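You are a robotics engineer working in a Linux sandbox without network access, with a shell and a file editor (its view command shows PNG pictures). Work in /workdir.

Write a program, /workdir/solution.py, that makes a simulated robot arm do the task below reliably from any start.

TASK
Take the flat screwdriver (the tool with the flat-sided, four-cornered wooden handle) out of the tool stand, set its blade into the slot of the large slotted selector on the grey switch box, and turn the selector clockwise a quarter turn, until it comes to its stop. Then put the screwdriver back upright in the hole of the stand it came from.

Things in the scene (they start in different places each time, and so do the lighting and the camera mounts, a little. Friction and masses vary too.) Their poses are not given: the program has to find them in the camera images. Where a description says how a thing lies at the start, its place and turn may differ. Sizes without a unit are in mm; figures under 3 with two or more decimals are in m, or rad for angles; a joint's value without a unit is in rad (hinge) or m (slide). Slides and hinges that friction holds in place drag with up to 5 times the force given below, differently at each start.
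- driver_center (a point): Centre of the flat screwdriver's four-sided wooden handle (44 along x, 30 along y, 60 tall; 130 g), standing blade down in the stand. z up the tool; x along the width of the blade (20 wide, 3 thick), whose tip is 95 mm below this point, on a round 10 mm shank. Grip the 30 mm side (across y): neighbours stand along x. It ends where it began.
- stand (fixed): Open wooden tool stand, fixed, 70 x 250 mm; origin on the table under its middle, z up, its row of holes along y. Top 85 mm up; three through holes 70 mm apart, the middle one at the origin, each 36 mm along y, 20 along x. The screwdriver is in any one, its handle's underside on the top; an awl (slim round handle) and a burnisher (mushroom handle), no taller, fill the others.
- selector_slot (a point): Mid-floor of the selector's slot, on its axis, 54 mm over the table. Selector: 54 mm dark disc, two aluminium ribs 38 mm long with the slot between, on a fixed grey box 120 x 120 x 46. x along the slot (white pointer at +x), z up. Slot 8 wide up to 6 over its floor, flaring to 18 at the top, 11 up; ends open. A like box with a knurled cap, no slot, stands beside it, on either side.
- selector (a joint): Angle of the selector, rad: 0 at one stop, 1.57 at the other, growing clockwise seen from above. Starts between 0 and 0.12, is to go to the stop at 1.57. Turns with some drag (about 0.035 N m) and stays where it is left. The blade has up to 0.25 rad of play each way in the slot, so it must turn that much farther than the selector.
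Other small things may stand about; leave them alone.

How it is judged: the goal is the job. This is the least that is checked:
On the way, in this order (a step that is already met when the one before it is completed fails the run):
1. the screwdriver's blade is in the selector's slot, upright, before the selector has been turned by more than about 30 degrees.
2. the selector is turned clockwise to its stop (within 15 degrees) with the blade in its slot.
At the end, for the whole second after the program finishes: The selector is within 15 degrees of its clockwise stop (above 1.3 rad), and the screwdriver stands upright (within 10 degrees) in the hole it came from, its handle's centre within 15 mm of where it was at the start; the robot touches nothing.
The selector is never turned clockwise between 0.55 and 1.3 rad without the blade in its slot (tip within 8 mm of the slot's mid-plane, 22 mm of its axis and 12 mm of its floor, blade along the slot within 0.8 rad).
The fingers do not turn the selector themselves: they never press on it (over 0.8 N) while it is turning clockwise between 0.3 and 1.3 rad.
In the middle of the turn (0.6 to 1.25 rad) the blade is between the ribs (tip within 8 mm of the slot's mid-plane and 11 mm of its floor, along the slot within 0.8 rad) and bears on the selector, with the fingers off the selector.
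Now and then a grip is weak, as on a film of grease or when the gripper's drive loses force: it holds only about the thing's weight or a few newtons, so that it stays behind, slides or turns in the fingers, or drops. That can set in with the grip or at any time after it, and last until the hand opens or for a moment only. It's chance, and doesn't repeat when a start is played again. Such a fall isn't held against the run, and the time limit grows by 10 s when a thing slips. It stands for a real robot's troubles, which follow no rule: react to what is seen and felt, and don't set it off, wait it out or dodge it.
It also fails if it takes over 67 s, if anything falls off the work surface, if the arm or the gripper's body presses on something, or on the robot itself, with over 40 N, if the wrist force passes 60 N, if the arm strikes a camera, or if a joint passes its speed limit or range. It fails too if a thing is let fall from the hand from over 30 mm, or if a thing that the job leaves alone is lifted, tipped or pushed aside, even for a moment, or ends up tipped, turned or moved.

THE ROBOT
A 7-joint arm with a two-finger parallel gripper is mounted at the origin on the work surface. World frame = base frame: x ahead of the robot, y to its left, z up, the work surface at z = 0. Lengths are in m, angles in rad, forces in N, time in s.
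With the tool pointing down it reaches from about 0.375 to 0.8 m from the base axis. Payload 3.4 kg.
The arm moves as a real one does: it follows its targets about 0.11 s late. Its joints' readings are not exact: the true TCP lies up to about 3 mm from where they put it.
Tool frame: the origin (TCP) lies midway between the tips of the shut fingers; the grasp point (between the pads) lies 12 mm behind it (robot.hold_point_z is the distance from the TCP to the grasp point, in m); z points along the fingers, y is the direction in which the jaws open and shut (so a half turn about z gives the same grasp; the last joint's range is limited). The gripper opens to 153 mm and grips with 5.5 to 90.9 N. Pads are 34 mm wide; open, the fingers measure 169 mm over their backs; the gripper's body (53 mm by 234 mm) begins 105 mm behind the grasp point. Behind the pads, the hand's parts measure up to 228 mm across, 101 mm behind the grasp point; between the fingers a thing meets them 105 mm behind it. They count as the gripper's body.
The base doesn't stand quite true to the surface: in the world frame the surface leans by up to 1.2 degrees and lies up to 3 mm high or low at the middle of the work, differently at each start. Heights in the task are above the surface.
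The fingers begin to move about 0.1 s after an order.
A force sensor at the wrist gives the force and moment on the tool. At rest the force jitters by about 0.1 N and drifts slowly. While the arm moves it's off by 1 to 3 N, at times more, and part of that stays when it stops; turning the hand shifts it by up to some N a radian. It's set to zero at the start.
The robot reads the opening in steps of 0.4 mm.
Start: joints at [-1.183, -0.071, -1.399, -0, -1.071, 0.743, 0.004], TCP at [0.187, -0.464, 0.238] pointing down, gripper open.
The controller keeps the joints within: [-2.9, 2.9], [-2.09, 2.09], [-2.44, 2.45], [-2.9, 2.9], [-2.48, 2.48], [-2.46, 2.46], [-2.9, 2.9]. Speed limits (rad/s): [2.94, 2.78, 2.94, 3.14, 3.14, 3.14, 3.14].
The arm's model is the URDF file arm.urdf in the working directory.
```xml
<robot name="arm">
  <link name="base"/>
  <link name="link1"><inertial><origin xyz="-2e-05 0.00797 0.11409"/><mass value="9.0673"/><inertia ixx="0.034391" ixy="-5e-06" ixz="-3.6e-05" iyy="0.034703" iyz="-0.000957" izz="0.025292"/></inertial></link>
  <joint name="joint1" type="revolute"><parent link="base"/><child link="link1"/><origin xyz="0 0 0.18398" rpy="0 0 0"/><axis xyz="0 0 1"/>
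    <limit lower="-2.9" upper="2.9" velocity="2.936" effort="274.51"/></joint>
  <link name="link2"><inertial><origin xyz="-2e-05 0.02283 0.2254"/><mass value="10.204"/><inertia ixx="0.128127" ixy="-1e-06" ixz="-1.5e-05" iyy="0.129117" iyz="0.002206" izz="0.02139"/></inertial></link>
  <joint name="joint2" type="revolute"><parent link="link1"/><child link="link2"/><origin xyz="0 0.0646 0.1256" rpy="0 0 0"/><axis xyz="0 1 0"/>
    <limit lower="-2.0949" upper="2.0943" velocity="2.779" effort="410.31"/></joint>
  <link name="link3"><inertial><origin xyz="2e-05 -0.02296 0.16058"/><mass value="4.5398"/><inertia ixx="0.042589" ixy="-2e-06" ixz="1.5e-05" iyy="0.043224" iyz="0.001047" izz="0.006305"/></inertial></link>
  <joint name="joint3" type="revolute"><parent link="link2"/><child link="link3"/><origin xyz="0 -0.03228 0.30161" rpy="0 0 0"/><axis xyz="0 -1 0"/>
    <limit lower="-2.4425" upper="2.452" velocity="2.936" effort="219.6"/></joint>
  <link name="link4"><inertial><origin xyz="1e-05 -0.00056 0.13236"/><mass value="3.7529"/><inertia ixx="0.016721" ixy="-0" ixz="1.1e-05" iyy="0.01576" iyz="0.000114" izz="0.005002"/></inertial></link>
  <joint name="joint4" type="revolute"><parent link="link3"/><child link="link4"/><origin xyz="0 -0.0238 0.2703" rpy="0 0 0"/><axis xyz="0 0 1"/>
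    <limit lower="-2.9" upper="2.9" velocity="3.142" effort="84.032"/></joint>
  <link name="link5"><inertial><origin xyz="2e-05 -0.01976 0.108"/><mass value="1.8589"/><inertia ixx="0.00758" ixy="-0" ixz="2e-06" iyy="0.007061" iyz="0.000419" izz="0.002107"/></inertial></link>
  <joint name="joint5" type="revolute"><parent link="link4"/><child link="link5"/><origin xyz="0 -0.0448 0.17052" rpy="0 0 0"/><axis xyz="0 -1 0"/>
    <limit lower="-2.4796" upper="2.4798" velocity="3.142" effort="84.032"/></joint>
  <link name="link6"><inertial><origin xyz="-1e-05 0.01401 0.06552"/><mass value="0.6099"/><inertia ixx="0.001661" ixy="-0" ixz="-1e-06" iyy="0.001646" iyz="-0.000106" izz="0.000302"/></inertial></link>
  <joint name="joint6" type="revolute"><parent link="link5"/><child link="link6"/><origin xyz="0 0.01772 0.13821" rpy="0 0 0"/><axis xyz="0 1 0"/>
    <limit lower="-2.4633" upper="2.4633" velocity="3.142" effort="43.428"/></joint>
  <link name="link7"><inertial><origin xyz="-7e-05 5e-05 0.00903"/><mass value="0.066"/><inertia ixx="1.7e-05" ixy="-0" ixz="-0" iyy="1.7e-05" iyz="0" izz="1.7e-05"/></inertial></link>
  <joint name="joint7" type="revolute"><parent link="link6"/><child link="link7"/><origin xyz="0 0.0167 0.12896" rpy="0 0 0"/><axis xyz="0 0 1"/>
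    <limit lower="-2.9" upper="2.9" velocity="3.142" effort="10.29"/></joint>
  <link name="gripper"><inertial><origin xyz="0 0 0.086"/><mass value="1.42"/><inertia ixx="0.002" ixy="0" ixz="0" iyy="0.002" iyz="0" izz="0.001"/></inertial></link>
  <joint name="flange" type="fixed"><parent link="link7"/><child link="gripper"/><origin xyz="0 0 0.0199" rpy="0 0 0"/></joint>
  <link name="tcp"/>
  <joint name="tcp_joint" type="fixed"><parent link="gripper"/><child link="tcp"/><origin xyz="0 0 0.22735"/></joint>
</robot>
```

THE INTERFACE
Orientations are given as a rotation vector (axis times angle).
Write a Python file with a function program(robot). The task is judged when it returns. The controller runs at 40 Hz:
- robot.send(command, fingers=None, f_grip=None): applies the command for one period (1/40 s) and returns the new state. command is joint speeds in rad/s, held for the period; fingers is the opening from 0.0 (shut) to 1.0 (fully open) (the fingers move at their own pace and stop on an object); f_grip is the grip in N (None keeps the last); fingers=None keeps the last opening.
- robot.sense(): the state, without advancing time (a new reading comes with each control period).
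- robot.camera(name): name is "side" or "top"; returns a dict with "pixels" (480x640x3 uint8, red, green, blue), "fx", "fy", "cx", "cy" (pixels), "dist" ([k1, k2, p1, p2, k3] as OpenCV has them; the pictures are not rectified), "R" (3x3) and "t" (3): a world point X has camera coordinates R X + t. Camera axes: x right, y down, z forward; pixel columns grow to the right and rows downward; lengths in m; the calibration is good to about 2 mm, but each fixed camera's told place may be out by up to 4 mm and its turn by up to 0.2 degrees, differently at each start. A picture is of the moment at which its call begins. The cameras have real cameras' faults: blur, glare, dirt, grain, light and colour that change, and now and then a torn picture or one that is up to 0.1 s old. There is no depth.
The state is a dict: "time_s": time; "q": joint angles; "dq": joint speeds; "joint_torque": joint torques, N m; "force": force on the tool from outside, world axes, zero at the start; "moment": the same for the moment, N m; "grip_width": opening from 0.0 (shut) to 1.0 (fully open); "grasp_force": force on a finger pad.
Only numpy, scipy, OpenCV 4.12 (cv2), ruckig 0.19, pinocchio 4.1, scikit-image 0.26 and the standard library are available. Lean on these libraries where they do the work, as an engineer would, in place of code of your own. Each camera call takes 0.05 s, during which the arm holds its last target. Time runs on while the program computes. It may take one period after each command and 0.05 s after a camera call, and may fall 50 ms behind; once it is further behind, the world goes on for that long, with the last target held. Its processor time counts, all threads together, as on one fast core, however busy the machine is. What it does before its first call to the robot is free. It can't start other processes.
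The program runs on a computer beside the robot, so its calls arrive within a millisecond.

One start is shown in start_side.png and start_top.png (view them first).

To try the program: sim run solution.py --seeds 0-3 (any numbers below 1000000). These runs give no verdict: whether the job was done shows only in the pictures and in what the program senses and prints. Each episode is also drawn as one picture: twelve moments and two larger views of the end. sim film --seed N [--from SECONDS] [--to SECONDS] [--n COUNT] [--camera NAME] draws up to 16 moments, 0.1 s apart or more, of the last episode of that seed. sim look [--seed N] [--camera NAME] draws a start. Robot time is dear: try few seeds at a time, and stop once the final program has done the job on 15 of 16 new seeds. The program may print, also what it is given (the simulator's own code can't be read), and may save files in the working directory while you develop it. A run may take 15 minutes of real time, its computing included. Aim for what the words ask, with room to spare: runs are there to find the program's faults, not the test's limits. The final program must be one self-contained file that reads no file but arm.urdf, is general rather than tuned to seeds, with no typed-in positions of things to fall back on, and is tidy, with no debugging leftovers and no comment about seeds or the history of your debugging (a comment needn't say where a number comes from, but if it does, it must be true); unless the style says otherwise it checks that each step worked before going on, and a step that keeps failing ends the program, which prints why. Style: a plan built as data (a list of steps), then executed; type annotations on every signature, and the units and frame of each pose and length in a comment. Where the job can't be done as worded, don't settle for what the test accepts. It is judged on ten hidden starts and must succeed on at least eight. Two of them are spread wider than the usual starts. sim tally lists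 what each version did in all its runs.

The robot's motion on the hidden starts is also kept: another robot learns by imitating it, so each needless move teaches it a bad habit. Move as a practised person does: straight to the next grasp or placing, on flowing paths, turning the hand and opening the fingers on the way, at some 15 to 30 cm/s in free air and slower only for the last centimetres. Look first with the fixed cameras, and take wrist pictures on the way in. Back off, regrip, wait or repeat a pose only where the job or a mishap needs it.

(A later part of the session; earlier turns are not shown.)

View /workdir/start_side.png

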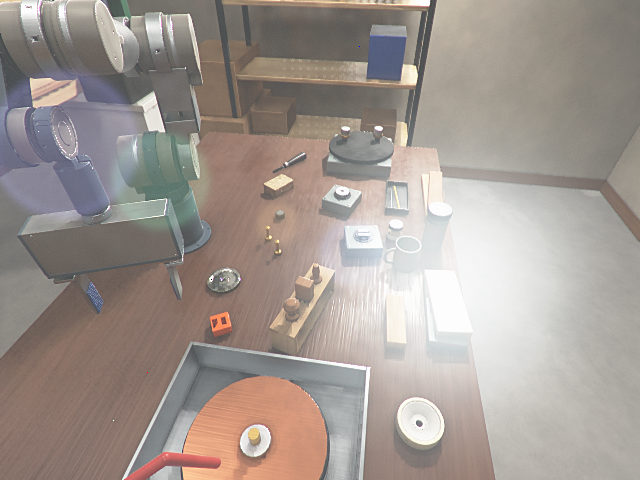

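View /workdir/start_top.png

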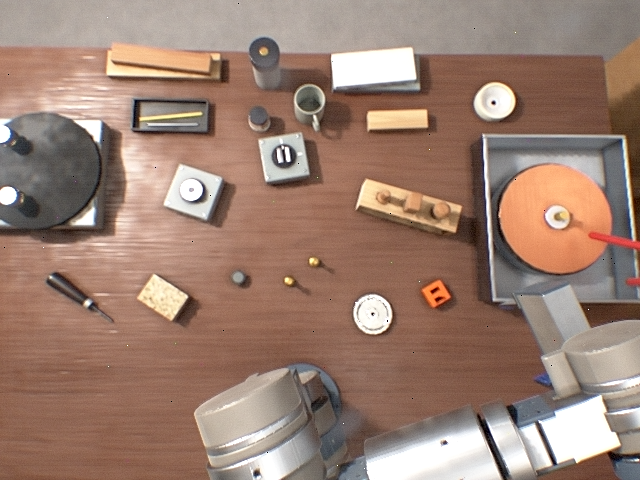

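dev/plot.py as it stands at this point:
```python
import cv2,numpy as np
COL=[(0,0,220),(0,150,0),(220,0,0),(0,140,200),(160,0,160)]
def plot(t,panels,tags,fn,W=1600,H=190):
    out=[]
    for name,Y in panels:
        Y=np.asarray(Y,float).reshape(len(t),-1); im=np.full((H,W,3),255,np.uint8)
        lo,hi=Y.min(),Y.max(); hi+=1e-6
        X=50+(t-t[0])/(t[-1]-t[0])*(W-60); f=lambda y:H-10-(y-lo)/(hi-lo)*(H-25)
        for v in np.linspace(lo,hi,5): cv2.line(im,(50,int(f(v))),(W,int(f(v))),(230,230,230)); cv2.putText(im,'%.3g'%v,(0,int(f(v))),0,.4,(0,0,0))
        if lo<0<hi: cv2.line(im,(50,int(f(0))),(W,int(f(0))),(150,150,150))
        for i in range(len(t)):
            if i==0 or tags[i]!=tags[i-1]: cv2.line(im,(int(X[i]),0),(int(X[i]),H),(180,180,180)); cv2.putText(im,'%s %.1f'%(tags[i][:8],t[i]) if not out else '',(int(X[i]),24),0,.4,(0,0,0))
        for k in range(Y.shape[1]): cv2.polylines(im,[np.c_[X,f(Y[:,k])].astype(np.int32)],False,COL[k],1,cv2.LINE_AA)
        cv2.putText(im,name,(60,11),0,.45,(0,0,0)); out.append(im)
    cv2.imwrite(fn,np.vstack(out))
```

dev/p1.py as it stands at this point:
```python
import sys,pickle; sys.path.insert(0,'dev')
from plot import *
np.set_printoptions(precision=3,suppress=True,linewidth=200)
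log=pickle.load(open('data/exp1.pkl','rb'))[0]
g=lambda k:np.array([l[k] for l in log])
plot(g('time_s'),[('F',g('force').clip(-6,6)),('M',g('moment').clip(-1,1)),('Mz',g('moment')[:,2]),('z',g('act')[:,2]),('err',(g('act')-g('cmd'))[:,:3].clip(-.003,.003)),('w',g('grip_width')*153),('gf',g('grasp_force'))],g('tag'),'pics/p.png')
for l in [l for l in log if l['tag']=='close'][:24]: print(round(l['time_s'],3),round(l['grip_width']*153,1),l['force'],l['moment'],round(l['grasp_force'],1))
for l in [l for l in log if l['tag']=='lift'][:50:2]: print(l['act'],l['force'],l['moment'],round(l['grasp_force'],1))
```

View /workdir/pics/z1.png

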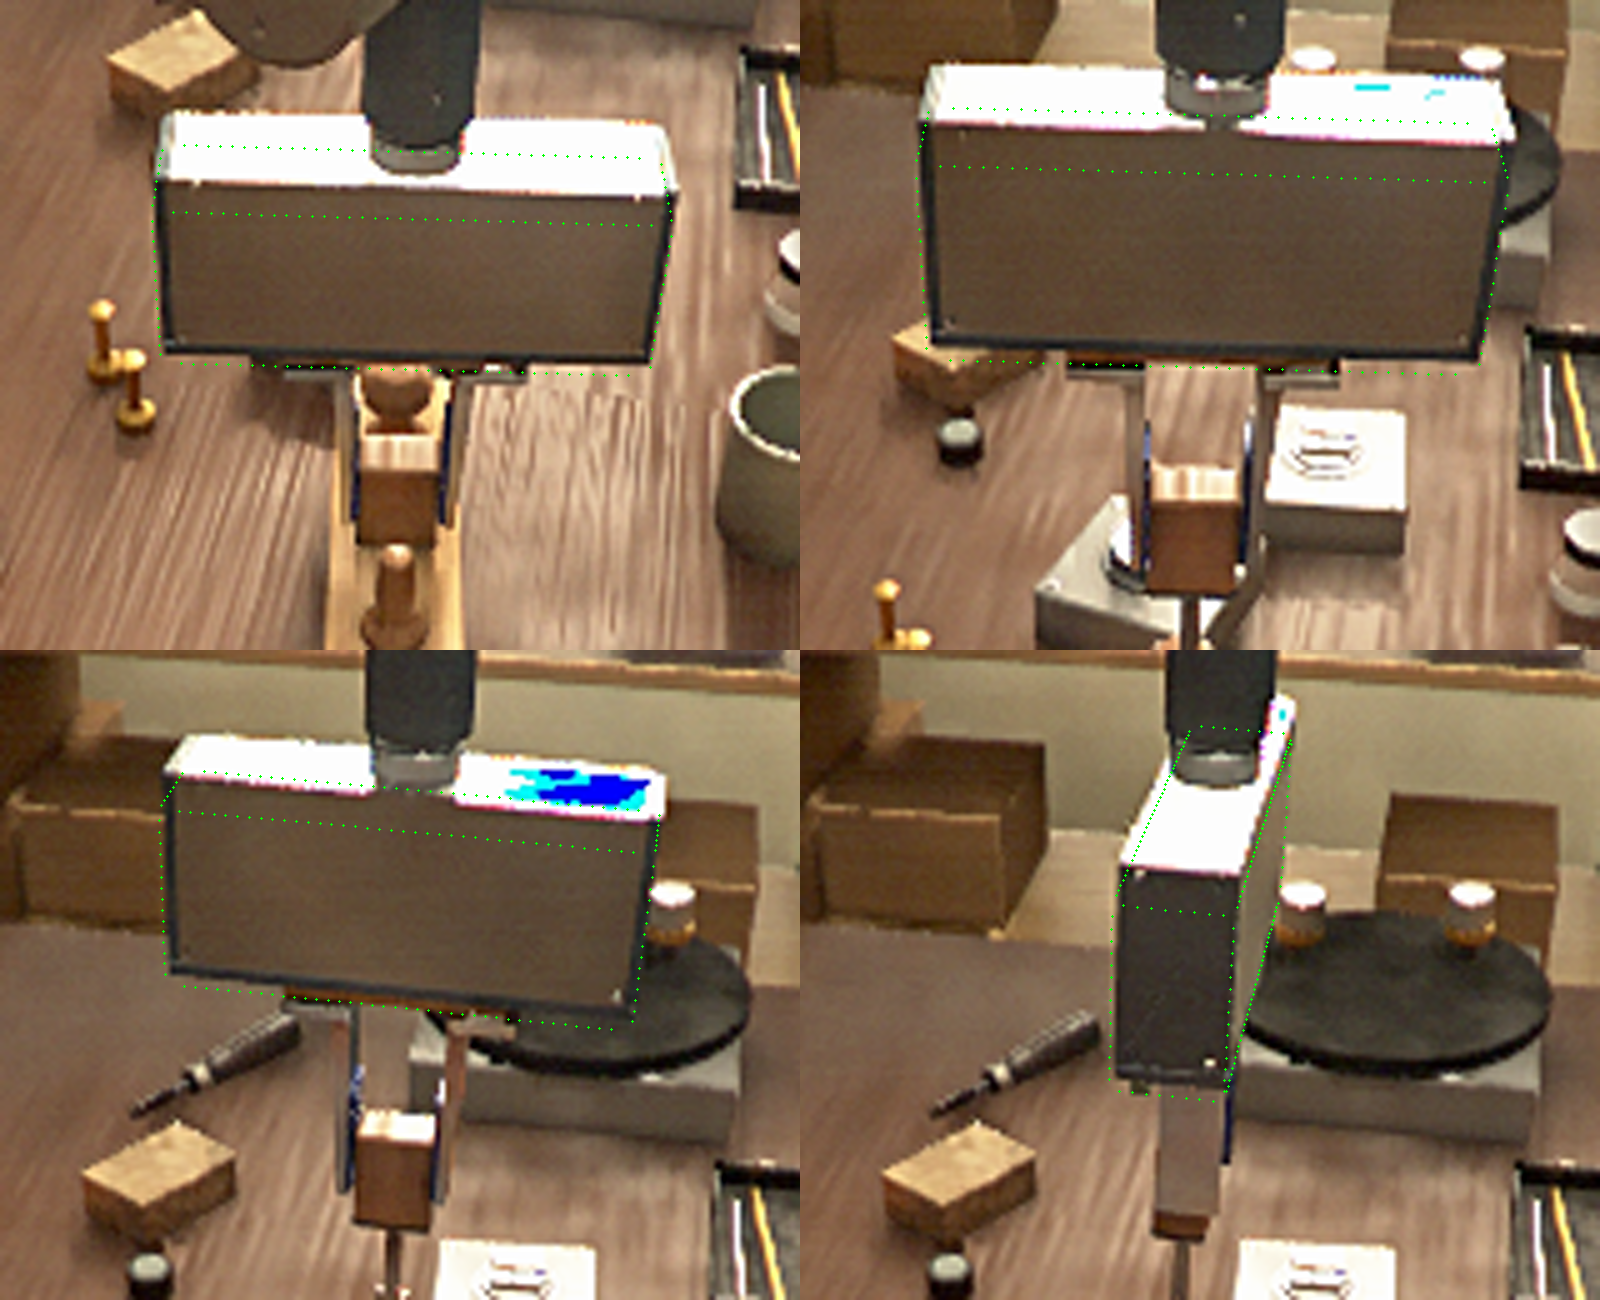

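```bash
cd /workdir; cat > dev/part_vision.py <<'E'
"""Turn the slotted selector with the flat screwdriver, then put the screwdriver back.

Units are m, rad, s, N and N m. Unless a comment says otherwise, positions are in the world
(base) frame and yaws are counter-clockwise about its z axis.
"""
from __future__ import annotations

import itertools
from collections.abc import Callable, Sequence
from dataclasses import dataclass, field
from typing import Any

import cv2
import numpy as np
import pinocchio as pin
from numpy.typing import NDArray

Array = NDArray[np.floating]
Edges = tuple[Array, Array]  # points (m) and unit directions of edges, object frame
Model = Callable[[Array], Edges]  # camera position (m, object frame) -> the edges it sees
Scorer = Callable[[Array], Array]  # planar poses (x m, y m, yaw rad), one a row -> their scores

cv2.setNumThreads(1)

# Sizes, m, each along the x, y, z of the thing's own frame; heights are above the table.
STAND_SIZE = (0.070, 0.250, 0.085)
HOLE_PITCH = 0.070
HANDLE_SIZE = (0.044, 0.030, 0.060)
SHANK_LENGTH = 0.065  # from the handle's underside to the blade's tip
BOX_SIZE = (0.120, 0.120, 0.046)
DISC_RADIUS = 0.030  # the selector's dark outline as the cameras see it
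SLOT_FLOOR = 0.054
RIB_HEIGHT = 0.011
BODY_SIZE = (0.053, 0.234, 0.100)  # the gripper's body
BODY_ABOVE_TCP = 0.124  # its lower edge as the cameras see it
REACH = (0.32, 0.85)  # distances from the base axis within which things are sought
SELECTOR_TRAVEL = np.pi / 2  # rad
BLADE_PLAY = 0.25  # rad, each way


class StepFailed(Exception):
    """A step's check did not pass; the message says why."""


def wrap(angle: float, period: float) -> float:
    """The angle (rad) brought within half a period of zero."""
    return (angle + period / 2) % period - period / 2


def heading(yaw: float) -> Array:
    """The horizontal unit vector (x, y) at this yaw (rad)."""
    return np.array([np.cos(yaw), np.sin(yaw)])


def rot_z(yaw: float) -> Array:
    return pin.rpy.rpyToMatrix(0.0, 0.0, float(yaw))


# ------------------------------------------------------------------------------------- vision


class View:
    """The mean of a few pictures from one fixed camera, with its calibration and edges."""

    def __init__(self, shots: Sequence[dict[str, Any]]) -> None:
        cal = shots[0]
        self.rotation, self.shift = np.array(cal["R"], float), np.array(cal["t"], float)
        self.focal = np.array([cal["fx"], cal["fy"]])  # px
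        self.centre = np.array([cal["cx"], cal["cy"]])  # px
        self.distortion = np.array(cal["dist"], float)
        self.eye = -self.rotation.T @ self.shift  # camera position, m, world
        mean = np.mean([shot["pixels"] for shot in shots], axis=0, dtype=np.float32)
        ring = np.array([[1, 1, 1], [1, 0, 1], [1, 1, 1]], np.uint8)
        self.image = np.clip(mean, cv2.erode(mean, ring), cv2.dilate(mean, ring))  # no dead pixels
        smooth = cv2.GaussianBlur(self.image, (0, 0), 0.6)
        gx = cv2.Scharr(smooth, -1, 1, 0, scale=1 / 32)
        gy = cv2.Scharr(smooth, -1, 0, 1, scale=1 / 32)
        add_colours = np.ones((1, 3), np.float32)
        tensor = cv2.merge([cv2.transform(g, add_colours) for g in (gx * gx, gx * gy, gy * gy)])
        contrast = cv2.blur(np.sqrt(tensor[..., 0] + tensor[..., 2]), (31, 31)) + 2.0
        self.tensor = tensor / (contrast**2)[..., None]  # relative, so that glare matters little

    def project(self, points: Array) -> Array:
        """Pixels (..., 2) of world points (..., 3), m."""
        cam = points @ self.rotation.T + self.shift
        x, y = cam[..., 0] / cam[..., 2], cam[..., 1] / cam[..., 2]
        k1, k2, p1, p2, k3 = self.distortion
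        r2 = x * x + y * y
        gain = 1 + r2 * (k1 + r2 * (k2 + r2 * k3))
        u = x * gain + 2 * p1 * x * y + p2 * (r2 + 2 * x * x)
        v = y * gain + 2 * p2 * x * y + p1 * (r2 + 2 * y * y)
        return np.stack([u, v], axis=-1) * self.focal + self.centre

    def sample(self, image: Array, points: Array) -> Array:
        """The image's values at a 2-D array of world points, m."""
        return cv2.remap(image, self.project(points).astype(np.float32), None, cv2.INTER_LINEAR)


def edge_evidence(tensor: Array, du: Array | float, dv: Array | float) -> Array:
    """Towards +1 for an edge along the unit image direction (du, dv), -1 for one across it."""
    jxx, jxy, jyy = cv2.split(tensor)
    along = jxx * (dv * dv) - jxy * (2 * du * dv) + jyy * (du * du)
    lead = np.sqrt(np.maximum(along, 0)) - np.sqrt(np.maximum(jxx + jyy - along, 0))
    return lead / (np.abs(lead) + 1.5)


def cuboid_edges(size: Sequence[float], bottom: float, eye: Array, spacing: float) -> Edges:
    """Edges of a cuboid standing at height bottom that face the eye (m, object frame)."""
    half = np.array(size) / 2
    middle = np.array([0, 0, bottom + half[2]])
    points, directions = [], []
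    for axis, side_b, side_c in itertools.product(range(3), (-1, 1), (-1, 1)):
        b, c = (axis + 1) % 3, (axis + 2) % 3
        if side_b * (eye - middle)[b] <= half[b] and side_c * (eye - middle)[c] <= half[c]:
            continue
        count = max(3, int(size[axis] / spacing))
        line = np.zeros((count, 3))
        line[:, axis] = ((np.arange(count) + 0.5) / count - 0.5) * 0.94 * size[axis]
        line[:, b], line[:, c] = side_b * half[b], side_c * half[c]
        points.append(line + middle)
        directions.append(np.tile(np.eye(3)[axis], (count, 1)))
    return np.vstack(points), np.vstack(directions)


def stand_model(eye: Array) -> Edges:
    return cuboid_edges(STAND_SIZE, 0.0, eye, 0.008)


def handle_model(eye: Array) -> Edges:
    return cuboid_edges(HANDLE_SIZE, STAND_SIZE[2], eye, 0.004)


def box_model(eye: Array) -> Edges:
    points, directions = cuboid_edges(BOX_SIZE, 0.0, eye, 0.008)
    cos, sin = heading(np.linspace(0, 2 * np.pi, 32, endpoint=False))
    rim = np.c_[DISC_RADIUS * cos, DISC_RADIUS * sin, np.full_like(cos, SLOT_FLOOR - 0.002)]
    return np.vstack([points, rim]), np.vstack([directions, np.c_[-sin, cos, 0 * cos]])


def place(points: Array, poses: Array) -> Array:
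    """Object-frame points (m) put in the world at each planar pose (x m, y m, yaw rad)."""
    cos, sin = heading(poses[:, 2:3])
    x = cos * points[:, 0] - sin * points[:, 1] + poses[:, 0:1]
    y = sin * points[:, 0] + cos * points[:, 1] + poses[:, 1:2]
    return np.stack([x, y, np.broadcast_to(points[:, 2], x.shape)], axis=-1)


def edge_scorer(view: View, model: Model) -> Scorer:
    """Scores neighbouring poses by how well the model's edges lie on the view's."""

    def score(poses: Array) -> Array:
        mid = poses.mean(axis=0, keepdims=True)
        points, directions = model(rot_z(-mid[0, 2]) @ (view.eye - [*mid[0, :2], 0]))
        run = view.project(place(points + 1e-3 * directions, mid)) - view.project(place(points, mid))
        run /= np.linalg.norm(run, axis=-1, keepdims=True)
        tensor = view.sample(view.tensor, place(points, poses))
        return edge_evidence(tensor, run[..., 0], run[..., 1]).mean(axis=1)

    return score


def pattern_scorer(view: View, slotted: bool) -> Scorer:
    """Scores poses by correlation with the selector's two ribs, or with the other box's cap."""
    x, y = np.mgrid[-0.028:0.029:0.002, -0.028:0.029:0.002]  # m, knob frame
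    radius = np.hypot(x, y)
    if slotted:
        margins = [0.020 - np.abs(x), np.abs(y) - 0.0035, 0.0155 - np.abs(y)]
    else:
        margins = [0.026 - radius, radius - 0.006]
    on_knob = radius < 0.029
    pattern = np.prod(1 + np.tanh(np.array(margins) / 0.002), axis=0)[on_knob]
    pattern = (pattern - pattern.mean()) / pattern.std()
    points = np.c_[x[on_knob], y[on_knob], np.full(pattern.shape, SLOT_FLOOR + RIB_HEIGHT)]

    def score(poses: Array) -> Array:
        grey = view.sample(view.image, place(points, poses)).mean(axis=-1)
        return grey @ pattern / (len(pattern) * (grey.std(axis=1) + 0.1))

    return score


@dataclass
class Fit:
    pose: Array  # x m, y m, yaw rad, world
    score: float


def refine(score: Scorer, pose: Array, span: Sequence[float], first_grid: int = 5) -> Fit:
    """The best planar pose within about span (m, m, rad) of this one, on shrinking grids."""
    reach, best = np.array(span), Fit(pose, -1.0)
    for count in (first_grid, 3, 3, 3, 3):
        axes = [np.linspace(-r, r, count if r else 1) for r in reach]
        poses = best.pose + np.array(list(itertools.product(*axes)))
        scores = score(poses)
        best = Fit(poses[scores.argmax()], float(scores.max()))
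        reach = reach * 1.2 / (count - 1)
    return best


def find_rectangles(view: View, size: Sequence[float], period: float, count: int) -> list[Array]:
    """Planar poses within reach at which the top of a cuboid of this size (m) fits best."""
    cell, pad = 0.003, 50  # m of table a cell; cells
    x, y = np.meshgrid(np.arange(0.15, 0.95, cell), np.arange(-0.65, 0.65, cell))
    plane = np.stack([x, y, np.full_like(x, size[2])], axis=-1)
    tensor = view.sample(view.tensor, plane)
    middle = plane.mean(axis=(0, 1))
    outline, directions = cuboid_edges(size, 0.0, np.array([0, 0, 1.0]), 0.012)
    best, best_yaw = np.full(x.shape, -np.inf, np.float32), np.zeros(x.shape)
    for yaw in np.arange(-period / 2, period / 2, 0.07):
        turn = rot_z(yaw)
        run = view.project(middle + 1e-3 * turn[:, 0]) - view.project(middle)
        evidence = edge_evidence(tensor, *(run / np.linalg.norm(run)).tolist())
        evidence = np.pad(cv2.GaussianBlur(evidence, (3, 3), 0.8), pad)
        total = np.zeros_like(best)
        cells = np.rint(outline @ turn.T / cell).astype(int) + pad
        for (col, row, _), along_x in zip(cells, directions[:, 0]):
            window = evidence[row : row + x.shape[0], col : col + x.shape[1]]
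            (np.add if along_x else np.subtract)(total, window, out=total)
        best_yaw[total > best] = yaw
        best = np.maximum(best, total)
    best[(np.hypot(x, y) < REACH[0]) | (np.hypot(x, y) > REACH[1])] = -np.inf
    poses = []
    for _ in range(count):
        peak = np.unravel_index(best.argmax(), best.shape)
        poses.append(np.array([x[peak], y[peak], best_yaw[peak]]))
        best[np.hypot(x - x[peak], y - y[peak]) < 0.025] = -np.inf
    return poses


def fit_both(top: View, side: View, model: Model, guess: Array) -> tuple[Fit, Fit]:
    """The model's pose as each camera has it; they differ by the cameras' errors."""
    from_top = refine(edge_scorer(top, model), guess, (0.005, 0.005, 0.05))
    return from_top, refine(edge_scorer(side, model), from_top.pose, (0.012, 0.018, 0.0), 9)


def find_driver(top: View, side: View) -> tuple[Array, Array]:
    """Planar pose of the screwdriver's hole (x across the row) by the top and the side camera."""
    stands = [fit_both(top, side, stand_model, p) for p in find_rectangles(top, STAND_SIZE, np.pi, 5)]
    stand = max(stands, key=lambda fits: 2 * fits[0].score + fits[1].score)
    if stand[0].score < 0.3:
        raise StepFailed("the tool stand is not to be seen")
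    pitch = np.append(HOLE_PITCH * heading(stand[0].pose[2] + np.pi / 2), 0.0)
    holes = [(stand[0].pose + k * pitch, stand[1].pose + k * pitch) for k in (-1, 0, 1)]
    scores = [
        sum(refine(edge_scorer(view, handle_model), pose, (0.0015, 0.0015, 0.0)).score
            for view, pose in zip((top, side), hole))
        for hole in holes
    ]
    if max(scores) < sorted(scores)[1] + 0.04:
        raise StepFailed("the screwdriver cannot be told from its neighbours")
    return holes[int(np.argmax(scores))]


def find_selector(top: View, side: View) -> tuple[Array, float]:
    """The slot's planar pose by the top camera, and the yaw (rad) it would have at angle 0."""
    ribs, cap = pattern_scorer(top, True), pattern_scorer(top, False)
    found = []
    for guess in find_rectangles(top, BOX_SIZE, np.pi / 2, 4):
        box, _ = fit_both(top, side, box_model, guess)
        capped = refine(cap, box.pose, (0.003, 0.003, 0.0)).score
        for zero in (box.pose[2], box.pose[2] + np.pi / 2):
            slot = refine(ribs, np.append(box.pose[:2], zero - 0.06), (0.003, 0.003, 0.06))
            if box.score > 0.25 and slot.score > max(0.3, capped):
                pose = np.append((box.pose[:2] + slot.pose[:2]) / 2, np.clip(slot.pose[2], zero - 0.1, zero - 0.02))
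                found.append((box.score + slot.score, pose, zero))
    if not found:
        raise StepFailed("the slotted selector is not to be seen")
    return max(found, key=lambda item: item[0])[1:]


def sight_hand(side: View, hand: Array) -> Fit:
    """Planar pose at which the side camera sees the gripper whose joints say hand (a Pose)."""

    def body_model(eye: Array) -> Edges:
        return cuboid_edges(BODY_SIZE, hand[2] + BODY_ABOVE_TCP, eye, 0.006)

    return refine(edge_scorer(side, body_model), hand[[0, 1, 3]], (0.010, 0.016, 0.0), 9)
E
cat > dev/part_robot.py <<'E'


# ------------------------------------------------------------------------------------- motion

# A Pose is (x m, y m, z m, yaw rad) of the TCP in the world, fingers pointing down, yaw being
# that of the hand's x axis. With the screwdriver in hand, that axis lies along the blade's width.
Pose = Array
PERIOD = 1 / 40  # s
FULL_OPENING = 0.153  # m
SENSOR_ABOVE_TCP = 0.227  # m
MAX_JOINT_SPEED = 2.4  # rad/s
ARM_MODEL = pin.buildModelFromUrdf("arm.urdf")


@dataclass(frozen=True)
class Leg:
    """A straight stretch of a path."""

    to: Pose
    speed: float  # m/s
    turn_rate: float = 1.8  # rad/s


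def flowing_path(start: Pose, legs: Sequence[Leg], blend: float) -> Array:
    """One Pose a period along the legs, corners and speed changes spread over blend seconds."""
    corners, times = [start], [0.0]
    for leg in legs:
        change = leg.to - corners[-1]
        duration = max(np.linalg.norm(change[:3]) / leg.speed, abs(change[3]) / leg.turn_rate)
        corners.append(leg.to)
        times.append(times[-1] + duration + 1e-6)
    window = np.hanning(round(blend / PERIOD) + 2)[1:-1]
    ticks = np.arange(2 - len(window), times[-1] / PERIOD + len(window)) * PERIOD
    tracks = [np.interp(ticks, times, track) for track in np.transpose(corners)]
    return np.transpose([np.convolve(t, window / window.sum(), "valid") for t in tracks])


class Arm:
    """Cartesian control of the arm, and its senses in metres and newtons."""

    def __init__(self, robot: Any) -> None:
        self.robot = robot
        self.data = ARM_MODEL.createData()
        self.tcp = ARM_MODEL.getFrameId("tcp")
        self.state = robot.sense()
        self.joints = np.array(self.state["q"])  # the controller's target, rad
        self.posture = self.joints.copy()  # the spare joint freedom is drawn towards this, rad
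        self.target = self.pose
        self.lifts = [0.0]  # vertical force readings so far, N

    @property
    def pose(self) -> Pose:
        """Where the joints say the hand is."""
        q = np.array(self.state["q"])
        pin.framesForwardKinematics(ARM_MODEL, self.data, q)
        frame = self.data.oMf[self.tcp]
        yaw, rough = np.arctan2(frame.rotation[1, 0], frame.rotation[0, 0]), np.pi + q[0] - q[6]
        return np.append(frame.translation, rough + wrap(yaw - rough, 2 * np.pi))

    @property
    def opening(self) -> float:
        """Between the pads, m."""
        return self.state["grip_width"] * FULL_OPENING

    @property
    def moment(self) -> Array:
        """On the hand, about the wrist sensor, N m, world axes."""
        return np.array(self.state["moment"])

    def side_force(self, depth: float, zero: Array) -> Array:
        """Horizontal force (N, world) acting depth m below the TCP, from the quieter moment."""
        moment = self.moment - zero
        return np.array([-moment[1], moment[0]]) / (SENSOR_ABOVE_TCP + depth)

    def resting_lift(self) -> float:
        """The vertical force reading of late, N."""
        return float(np.median(self.lifts[-16:]))

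    def look(self, camera: str, pictures: int) -> View:
        return View([self.robot.camera(camera) for _ in range(pictures)])

    def step(self, target: Pose, opening: float | None = None, grip: float | None = None) -> None:
        """One control period towards the target; opening in m, grip in N."""
        rotation = rot_z(target[3]) @ np.diag([1.0, -1.0, -1.0])
        q = self.joints.copy()
        for _ in range(3):
            jacobian = pin.computeFrameJacobian(ARM_MODEL, self.data, q, self.tcp, pin.LOCAL_WORLD_ALIGNED)
            frame = pin.updateFramePlacement(ARM_MODEL, self.data, self.tcp)
            error = np.append(target[:3] - frame.translation, pin.log3(rotation @ frame.rotation.T))
            drift = 0.01 * (self.posture - q)
            inverse = jacobian.T @ np.linalg.inv(jacobian @ jacobian.T + 1e-5 * np.eye(6))
            q += drift + inverse @ (error - jacobian @ drift)
        speeds = (q - self.joints) / PERIOD
        speeds /= max(1.0, np.abs(speeds).max() / MAX_JOINT_SPEED)
        self.state = self.robot.send(speeds, None if opening is None else opening / FULL_OPENING, grip)
        self.joints += speeds * PERIOD
        self.target = np.array(target)
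        self.lifts.append(self.state["force"][2])

    def hold(self, seconds: float, opening: float | None = None, grip: float | None = None) -> None:
        for _ in range(round(seconds / PERIOD)):
            self.step(self.target, opening, grip)
E
cat > dev/part_job0.py <<'E'

GRASP_Z=0.101; TIP=GRASP_Z-0.020
def pose_at(xy,z,yaw): return np.array([xy[0],xy[1],z,yaw])
def dead(f,b): 
    n=np.linalg.norm(f); return f*max(0,1-b/(n+1e-9))
def program(robot):
    tag=robot.tag
    arm=Arm(robot)
    top,side=arm.look('top',4),arm.look('side',4)
    ht,hs=find_driver(top,side); slot,zero=find_selector(top,side)
    ray=ht[:2]-side.eye[:2]; ray/=np.linalg.norm(ray); across=np.array([ray[1],-ray[0]])
    xy=ht[:2]+across*0.5*(across@(hs-ht)[:2]); yaw=np.pi+ht[2]
    tag('reach')
    back=arm.target[:2]-xy; back/=np.linalg.norm(back)
    for p in flowing_path(arm.target,[Leg(pose_at(xy+.05*back,.205,yaw),.3),Leg(pose_at(xy,.18,yaw),.25),Leg(pose_at(xy,GRASP_Z,yaw),.14)],.5): arm.step(p,.054)
    tag('close'); arm.hold(.1); m0=arm.moment; jaw=heading(yaw+np.pi/2); off=None; w=.054
    for i in range(40):
        w-=.06*PERIOD; arm.step(arm.target,max(w,0),70)
        f=arm.side_force(0,m0)@jaw
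        if off is None and abs(f)>.25: off=np.sign(f)*(arm.opening-.030)/2
        if arm.state['grasp_force']>20: break
    arm.hold(.05,0,70)
    off=off or 0.
    v=arm.look('side',2); fit=sight_hand(v,arm.pose); es=(fit.pose[:2]-arm.pose[:2])
    A=np.array([across,jaw]); b=np.array([across@(hs[:2]-es-xy),off])
    d=np.linalg.solve(A.T@A+.1*np.eye(2),A.T@b)
    hole=xy+d; delta=d@heading(yaw)
    print('top',ht,'side-top',(hs-ht)[:2]*1e3,'hand seen',es*1e3,round(fit.score,2),'off',off*1e3,'d',d*1e3,'delta',delta*1e3,'slot',slot,zero)
    robot.note(ht=ht,hs=hs,slot=slot,zero=zero,hole=hole,xy=xy,grasp=arm.pose,off=off,delta=delta)
    def hand(xy,ztip,yaw): return pose_at(xy-delta*heading(yaw),ztip+TIP,yaw)
    sxy=slot[:2]+hole-ht[:2]; syaw=np.pi+wrap(slot[2],np.pi); szero=np.pi+wrap(zero,np.pi)
    y1=yaw-1.35; way=sxy-hole; dist=np.linalg.norm(way); way/=dist
    tag('lift'); shift=np.zeros(4)
    legs=[Leg(hand(hole,.026,yaw-.15),.06),Leg(hand(hole,.048,y1),.1,2.),Leg(hand(hole,.18,y1),.22),Leg(hand(sxy-.05*way,.17,syaw),.28),Leg(hand(sxy,.135,syaw),.22),Leg(hand(sxy,.09,syaw),.15),Leg(hand(sxy,.03,syaw),.035)]
    for p in flowing_path(arm.target,legs,.4):
        if arm.pose[2]<.18 and np.linalg.norm(p[:2]-hole)<.02: shift[:2]+=np.clip(dead(arm.side_force(.03,m0),.7)*.004,-.03,.03)*PERIOD
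        arm.step(p+shift)
        if arm.opening<.02: print('LOST'); tag('lost'); arm.hold(.5); arm.look('top',1); arm.look('side',1); return
        if np.linalg.norm(p[:2]-sxy)<.02 and p[2]<.08+TIP: break
    print('shift',shift*1e3)
    def seat(floor,depth):
        f0=arm.resting_lift(); still=0; t=arm.target.copy()
        for i in range(200):
            fz=arm.lifts[-1]-f0; fl=arm.side_force(depth,m0)
            t[:2]+=np.clip(dead(fl,.3)*.004,-.02,.02)*PERIOD
            t[2]-=np.clip(.03*(1-max(fz-1.5,0)/3),-.02,.03)*PERIOD*(.3 if still else 1)
            arm.step(t)
            still=still+1 if fz>3 and np.linalg.norm(fl)<1 else (1 if still or fz>3 else 0)
            if still>5 or t[2]<floor: break
    tag('seat'); seat(.035+TIP,TIP); print('floor',(arm.pose[2]-TIP)*1e3,'moved',(arm.pose-hand(sxy,0,syaw))[:2]*1e3)
    tag('turn'); t=arm.target.copy(); t[2]=arm.pose[2]+.001; axis=t[:2]+delta*heading(t[3]); stop=szero-np.pi/2-.25
    for p in flowing_path(t,[Leg(pose_at(t,t[2],stop+.1),1,1.3),Leg(pose_at(t,t[2],stop-.3),1,.25)],.3):
        axis+=np.clip(dead(arm.side_force(TIP,m0),.3)*.004,-.02,.02)*PERIOD
        arm.step(pose_at(axis-delta*heading(p[3]),p[2],p[3]))
        if arm.moment[2]>.35: break
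    print('stop rel',arm.pose[3]-stop,'axis',(axis-sxy)*1e3)
    tag('back'); t=arm.target; y2=yaw-np.pi/2; y3=arm.pose[3]+.2
    legs=[Leg(hand(axis,t[2]-TIP+.003,y3),.05,1.2),Leg(hand(axis,.135,y3),.2),Leg(hand(axis-.05*way,.17,y3),.25),Leg(hand(hole,.18,y2),.28),Leg(hand(hole,.105,y2),.2),Leg(hand(hole,.065,y2),.06),Leg(hand(hole,.042,y2),.1),Leg(hand(hole,0,y2),.035)]
    for p in flowing_path(t,legs,.4):
        arm.step(p+shift*(p[2]<.3))
        if arm.opening<.02: print('LOST'); tag('lost'); arm.hold(.5); arm.look('top',1); arm.look('side',1); return
        if np.linalg.norm(p[:2]-hole)<.02 and (p[2]<.032+TIP or arm.lifts[-1]-arm.resting_lift()>6): break
    tag('put'); seat(.008+TIP,.02); print('put z',(arm.pose[2]-GRASP_Z)*1e3)
    tag('open'); arm.hold(.25,.06)
    for p in flowing_path(arm.target,[Leg(arm.target+[0,0,.075,0],.2)],.4): arm.step(p)
    arm.hold(.1); arm.look('top',2); arm.look('side',2)
E
cat > dev/wrap.py <<'E'

import pickle as _pk, time as _tm
np.set_printoptions(precision=3,suppress=True,linewidth=200)
class _Proxy:
    def __init__(s,r): s.r=r; s.log=[]; s.pics=[]; s.t='look'; s.notes={}; s.hold_point_z=r.hold_point_z
    def tag(s,t): s.t=t
    def note(s,**k): s.notes.update(k)
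    def sense(s): return s.r.sense()
    def camera(s,n):
        st=s.r.sense(); c=s.r.camera(n); s.pics.append((s.t,n,st,c)); return c
    def send(s,c,fingers=None,f_grip=None):
        st=s.r.send(c,fingers,f_grip); s.log.append(dict(st,tag=s.t,u=np.array(c))); return st
_prog=program
def program(robot):
    global _P
    _P=p=_Proxy(robot)
    try: _prog(p)
    finally:
        name='/workdir/data/log_%d.pkl'%_tm.time_ns(); _pk.dump((p.log,p.pics,p.notes),open(name,'wb')); print(name)
E
cat > dev/run.sh <<'E'
# usage: run.sh file seeds
cat $1 dev/wrap.py > dev/try.py
sim run dev/try.py --seeds $2 > dev/out.txt; grep -v -e '/log_' -e 'printed:' dev/out.txt
awk '/^seed/{s=$2; sub(":","",s)} /\/log_/{print "mv",$1,"/workdir/data/L" s ".pkl"}' dev/out.txt | sh
E
cat > dev/p1.py <<'E'
import sys,pickle; sys.path.insert(0,'dev')
from plot import *
import pinocchio as pin
m=pin.buildModelFromUrdf('arm.urdf'); d=m.createData(); f=m.getFrameId('tcp')
def fk(q):
    pin.framesForwardKinematics(m,d,np.array(q)); M=d.oMf[f]; return np.r_[M.translation,np.arctan2(M.rotation[1,0],M.rotation[0,0])%(2*np.pi)]
if __name__=='__main__':
    log=pickle.load(open(f'data/L{sys.argv[1]}.pkl','rb'))[0]
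    if len(sys.argv)>2: log=[l for l in log if float(sys.argv[2])<=l['time_s']<=float(sys.argv[3])]
    g=lambda k:np.array([l[k] for l in log]); P=np.array([fk(q) for q in g('q')]); t=g('time_s')
    plot(t,[('F',g('force').clip(-30,30)),('M',g('moment')[:,:2].clip(-3,3)),('Mz',g('moment')[:,2]),('z',P[:,2]),('v',np.gradient(P[:,:3],t,axis=0)),('yaw',P[:,3]),('w',(g('grip_width')*153).clip(0,60)),('gf',g('grasp_force'))],g('tag'),'pics/p.png',H=160)
E
cat dev/part_vision.py dev/part_robot.py dev/part_job0.py > dev/v0.py; sh dev/run.sh dev/v0.py 0-1; python dev/p1.py 0
```

View /workdir/pics/p.png

```text
seed 0: ran (18.69 s, 0.29 s of it while the program computed)
  peaks (forces smoothed over 0.04 s; joint_speed as a share of its limit): {'wrist_N': 34.12, 'joint_speed': 0.63}
    top [ 0.463 -0.226  0.405] side-top [-3.72  -0.389] hand seen [-0.924  0.96 ] 0.39 off -1.7899738391105278 d [-1.456  1.159] delta 0.8812165680049664 slot [ 0.489  0.115 -0.472] -0.4117981633974479
    shift [-0.046  0.003  0.     0.   ]
    floor 58.69799699355159 moved [-0.137 -1.053]
    stop rel -0.08937828655618274 axis [-2.709 -1.201]
    put z 1.3425251463245191
seed 1: ran (18.82 s, 0.29 s of it while the program computed)
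  peaks (forces smoothed over 0.04 s; joint_speed as a share of its limit): {'wrist_N': 34.64, 'joint_speed': 0.63}
    top [ 0.533 -0.05   0.066] side-top [  4.459 -13.5  ] hand seen [ 0.816 -1.824] 0.51 off 7.862943100065401 d [ 1.609 -7.049] delta -1.1378272552032882 slot [0.435 0.176 0.3  ] 0.3377618366025527
    shift [0. 0. 0. 0.]
    floor 55.80845454497936 moved [-1.317 -0.519]
    stop rel -0.08467721387823435 axis [-1.506  3.109]
    put z 0.92916062956655
seed 0 drawn, picture: /workdir/pics/film_27_0.png
seed 1 drawn, picture: /workdir/pics/film_27_1.png
2 run
```

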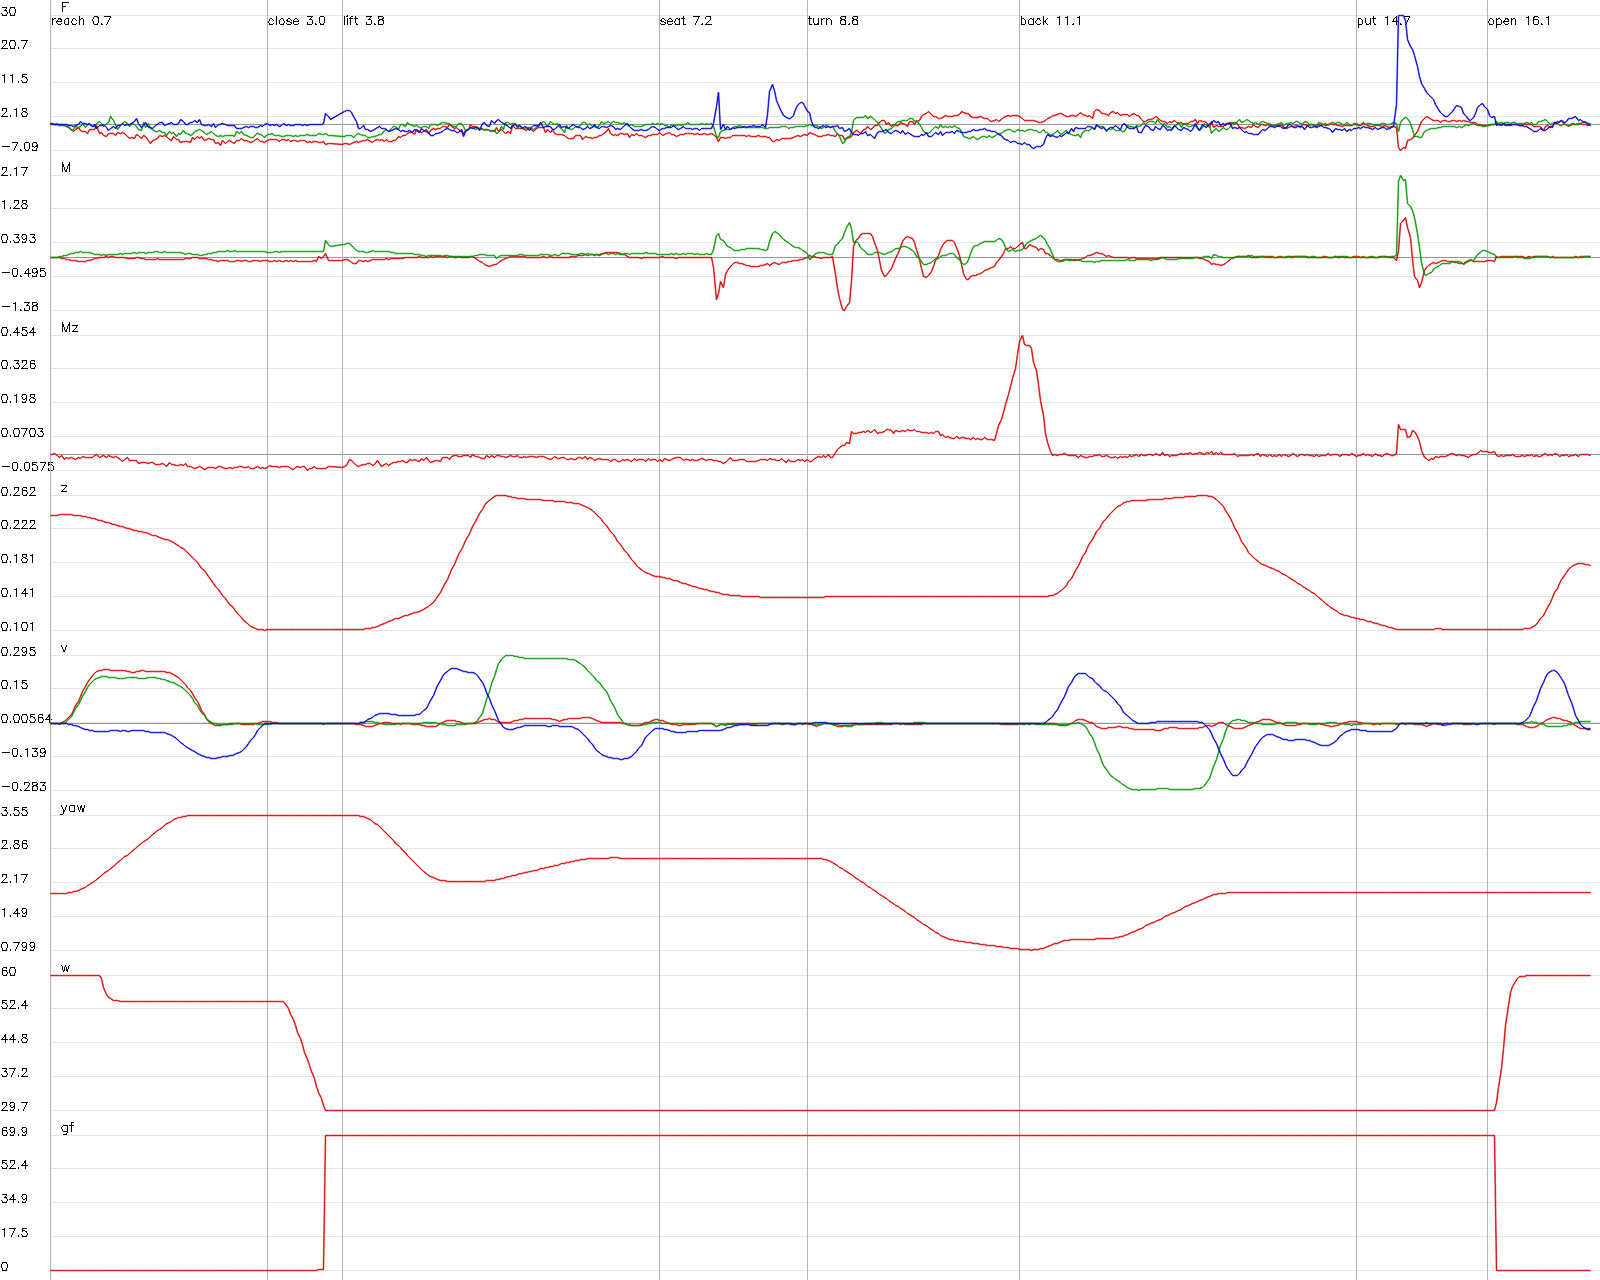

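View /workdir/pics/film_27_1.png

```bash
cd /workdir; python - <<'E'
s=open('dev/part_job0.py').read()
s=s.replace("*.004","*.002").replace("def seat(floor,depth):\n        f0=","def seat(floor,depth,v=.02):\n        m0=arm.moment; f0=")
s=s.replace("np.clip(.03*(1-max(fz-1.5,0)/3),-.02,.03)*PERIOD*(.3 if still else 1)","np.clip(v*(1-max(fz-1.5,0)/4),-.01,v)*PERIOD*(.004/v if still else 1)")
s=s.replace("if still>5 or t[2]<floor: break","if still>3 or t[2]<floor: break\n        return m0")
s=s.replace("tag('seat'); seat(","tag('seat'); m0=seat(").replace("p[2]<.032+TIP","p[2]<.024+TIP").replace("seat(.008+TIP,.02)","seat(.008+TIP,.02,.008)").replace("p[2]<.08+TIP","p[2]<.075+TIP")
open('dev/part_job0.py','w').write(s)
E
cat dev/part_vision.py dev/part_robot.py dev/part_job0.py > dev/v0.py; sh dev/run.sh dev/v0.py 4-11
```

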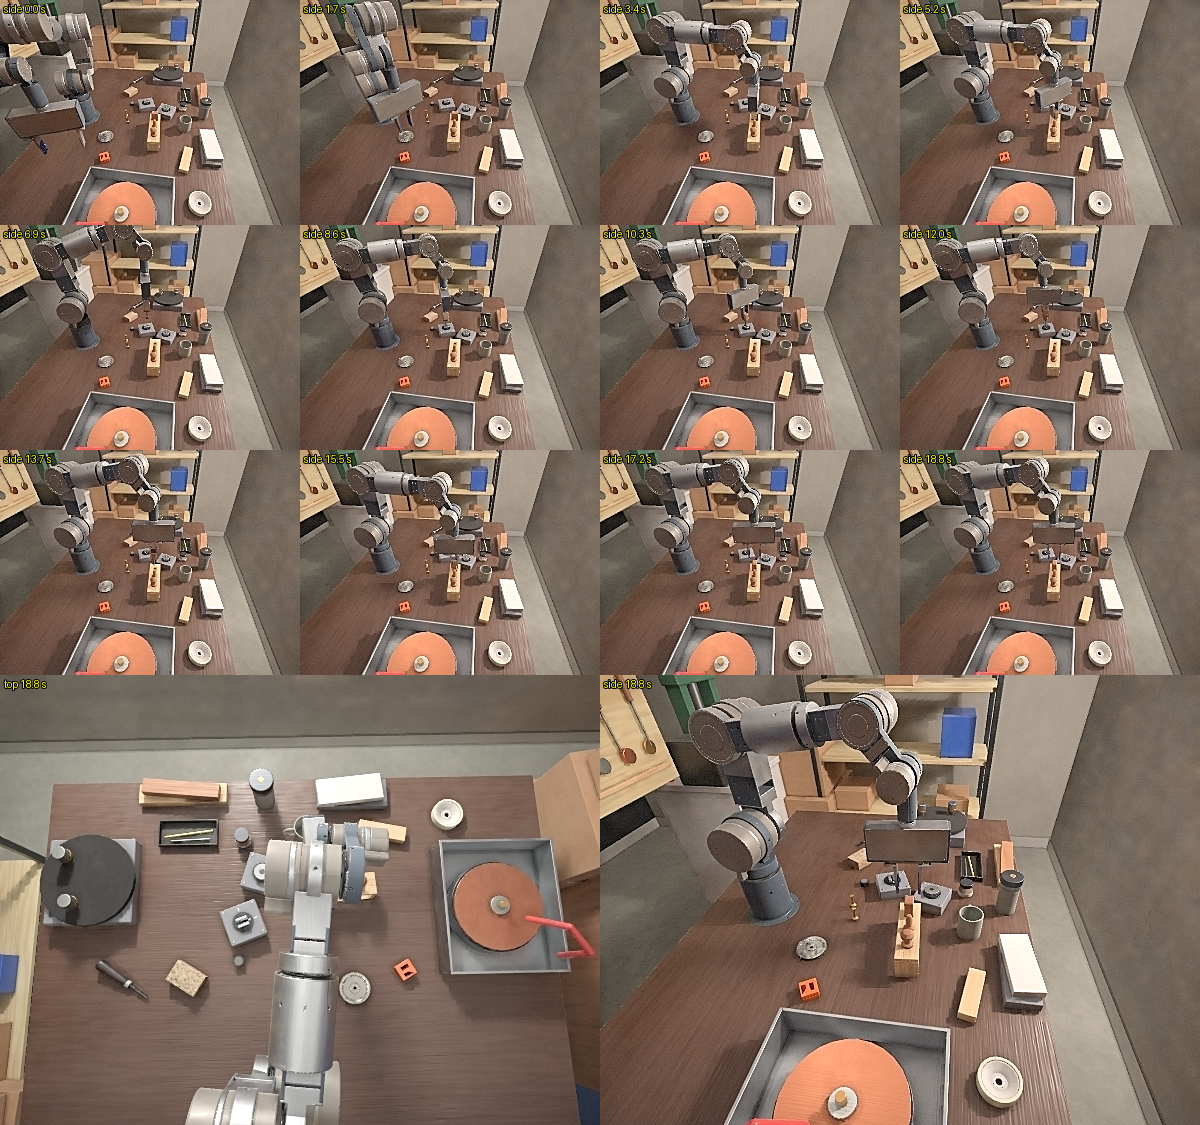

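```text
seed 4: ran (20.22 s, 0.29 s of it while the program computed)
  peaks (forces smoothed over 0.04 s; joint_speed as a share of its limit): {'wrist_N': 22.47, 'joint_speed': 0.63}
    top [ 0.567 -0.329 -0.186] side-top [-0.648 -0.389] hand seen [-3.184  1.44 ] 0.44 off -1.7899738391105278 d [2.146 1.316] delta -1.8650959826976645 slot [ 0.534  0.193 -0.357] -0.3367981633974479
    shift [0. 0. 0. 0.]
    floor 53.25478894941736 moved [0.495 0.133]
    stop rel -0.11329669498387807 axis [0.468 1.733]
    put z 1.3187605543612257
seed 5: ran (20.89 s, 0.29 s of it while the program computed)
  peaks (forces smoothed over 0.04 s; joint_speed as a share of its limit): {'wrist_N': 21.03, 'joint_speed': 0.63}
    top [ 0.565 -0.36   0.061] side-top [2.352 6.689] hand seen [-2.86  1.6 ] 0.48 off -0.003806409417920001 d [3.818 0.254] delta -3.8259679687700325 slot [ 0.501  0.33  -0.216] -0.19579816339744768
    shift [0. 0. 0. 0.]
    floor 66.70747592425332 moved [-0.16  -0.926]
    stop rel -0.08219064048810276 axis [-10.872  -5.699]
    put z 1.5099470172616203
seed 6: ran (18.87 s, 0.29 s of it while the program computed)
  peaks (forces smoothed over 0.04 s; joint_speed as a share of its limit): {'wrist_N': 25.65, 'joint_speed': 0.63}
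    top [ 0.442 -0.227 -0.493] side-top [0.    5.969] hand seen [-1.6    4.922] 0.46 off -1.7899738391105278 d [0.541 1.53 ] delta 0.24740679388176587 slot [ 0.459  0.155 -0.108] -0.08539816339744766
    shift [0. 0. 0. 0.]
    floor 55.858131541674865 moved [0.261 0.086]
    stop rel -0.12585967579094248 axis [0.751 2.812]
    put z 1.3950799294041027
seed 7: ran (19.45 s, 0.3 s of it while the program computed)
  peaks (forces smoothed over 0.04 s; joint_speed as a share of its limit): {'wrist_N': 21.19, 'joint_speed': 0.63}
    top [ 0.467 -0.141  0.081] side-top [-2.021 -3.089] hand seen [-4.076  5.44 ] 0.43 off -0.36103989535644226 d [1.475 0.464] delta -1.5072148001321104 slot [ 0.513  0.338 -0.264] -0.21723816339744778
    shift [-0.002  0.001  0.     0.   ]
    floor 62.70559566198193 moved [-0.186 -0.138]
    stop rel -0.14385533083530433 axis [-0.696  2.298]
    put z 1.1478780360709984
seed 8: ran (19.37 s, 0.28 s of it while the program computed)
  peaks (forces smoothed over 0.04 s; joint_speed as a share of its limit): {'wrist_N': 24.22, 'joint_speed': 0.63}
    top [ 0.437 -0.23  -0.554] side-top [-1.632 -2.772] hand seen [-2.5   -2.054] 0.53 off -3.3975245258338753 d [1.026 2.911] delta 0.6590047545156744 slot [0.521 0.089 0.189] 0.23244183660255263
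    shift [0. 0. 0. 0.]
    floor 53.71028773742599 moved [0.234 0.034]
    stop rel -0.11795309403355847 axis [-1.957  1.054]
    put z 1.1752761805975953
seed 9: ran (21.62 s, 0.28 s of it while the program computed)
  peaks (forces smoothed over 0.04 s; joint_speed as a share of its limit): {'wrist_N': 12.95, 'joint_speed': 0.63}
    top [ 0.568 -0.227 -0.196] side-top [-7.891 -1.62 ] hand seen [-3.316  2.906] 0.43 off 1.0755068672334869 d [-0.981 -0.829] delta 0.8011480831375865 slot [0.571 0.339 0.144] 0.22644183660255263
    shift [ 0.001 -0.     0.     0.   ]
    floor 50.317198672543874 moved [-0.271  2.247]
    stop rel -0.11283698534140196 axis [0.754 3.691]
    put z 0.8380736691874502
seed 10: ran (18.03 s, 0.26 s of it while the program computed)
  peaks (forces smoothed over 0.04 s; joint_speed as a share of its limit): {'wrist_N': 19.47, 'joint_speed': 0.63}
    top [ 0.617 -0.073  0.154] side-top [0.979 2.448] hand seen [-1.5    9.536] 0.45 off -0.36103989535644226 d [1.288 0.521] delta -1.3532284858783679 slot [ 0.633  0.086 -0.305] -0.28539816339744783
    shift [0. 0. 0. 0.]
    floor 55.80954491222466 moved [0.918 0.089]
    stop rel -0.09462264900907824 axis [-4.652  0.981]
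    put z 1.2226736737716015
seed 11: ran (19.9 s, 0.3 s of it while the program computed)
  peaks (forces smoothed over 0.04 s; joint_speed as a share of its limit): {'wrist_N': 12.71, 'joint_speed': 0.63}
    top [ 0.6   -0.185 -0.146] side-top [ 3.648 -2.88 ] hand seen [0. 4.] 0.48 off 1.0755068672334869 d [ 1.42  -1.167] delta -1.5748892735809215 slot [ 0.482  0.034 -0.385] -0.3653981633974479
    shift [0. 0. 0. 0.]
    floor 51.96428543557983 moved [1.003 1.999]
    stop rel -0.11951471627907573 axis [2.942 3.452]
    put z 0.7240982857854295
seed 4 drawn, picture: /workdir/pics/film_35_4.png
seed 5 drawn, picture: /workdir/pics/film_35_5.png
seed 6 drawn, picture: /workdir/pics/film_35_6.png
seed 7 drawn, picture: /workdir/pics/film_35_7.png
seed 8 drawn, picture: /workdir/pics/film_35_8.png
seed 9 drawn, picture: /workdir/pics/film_35_9.png
seed 10 drawn, picture: /workdir/pics/film_35_10.png
seed 11 drawn, picture: /workdir/pics/film_35_11.png
8 run
```

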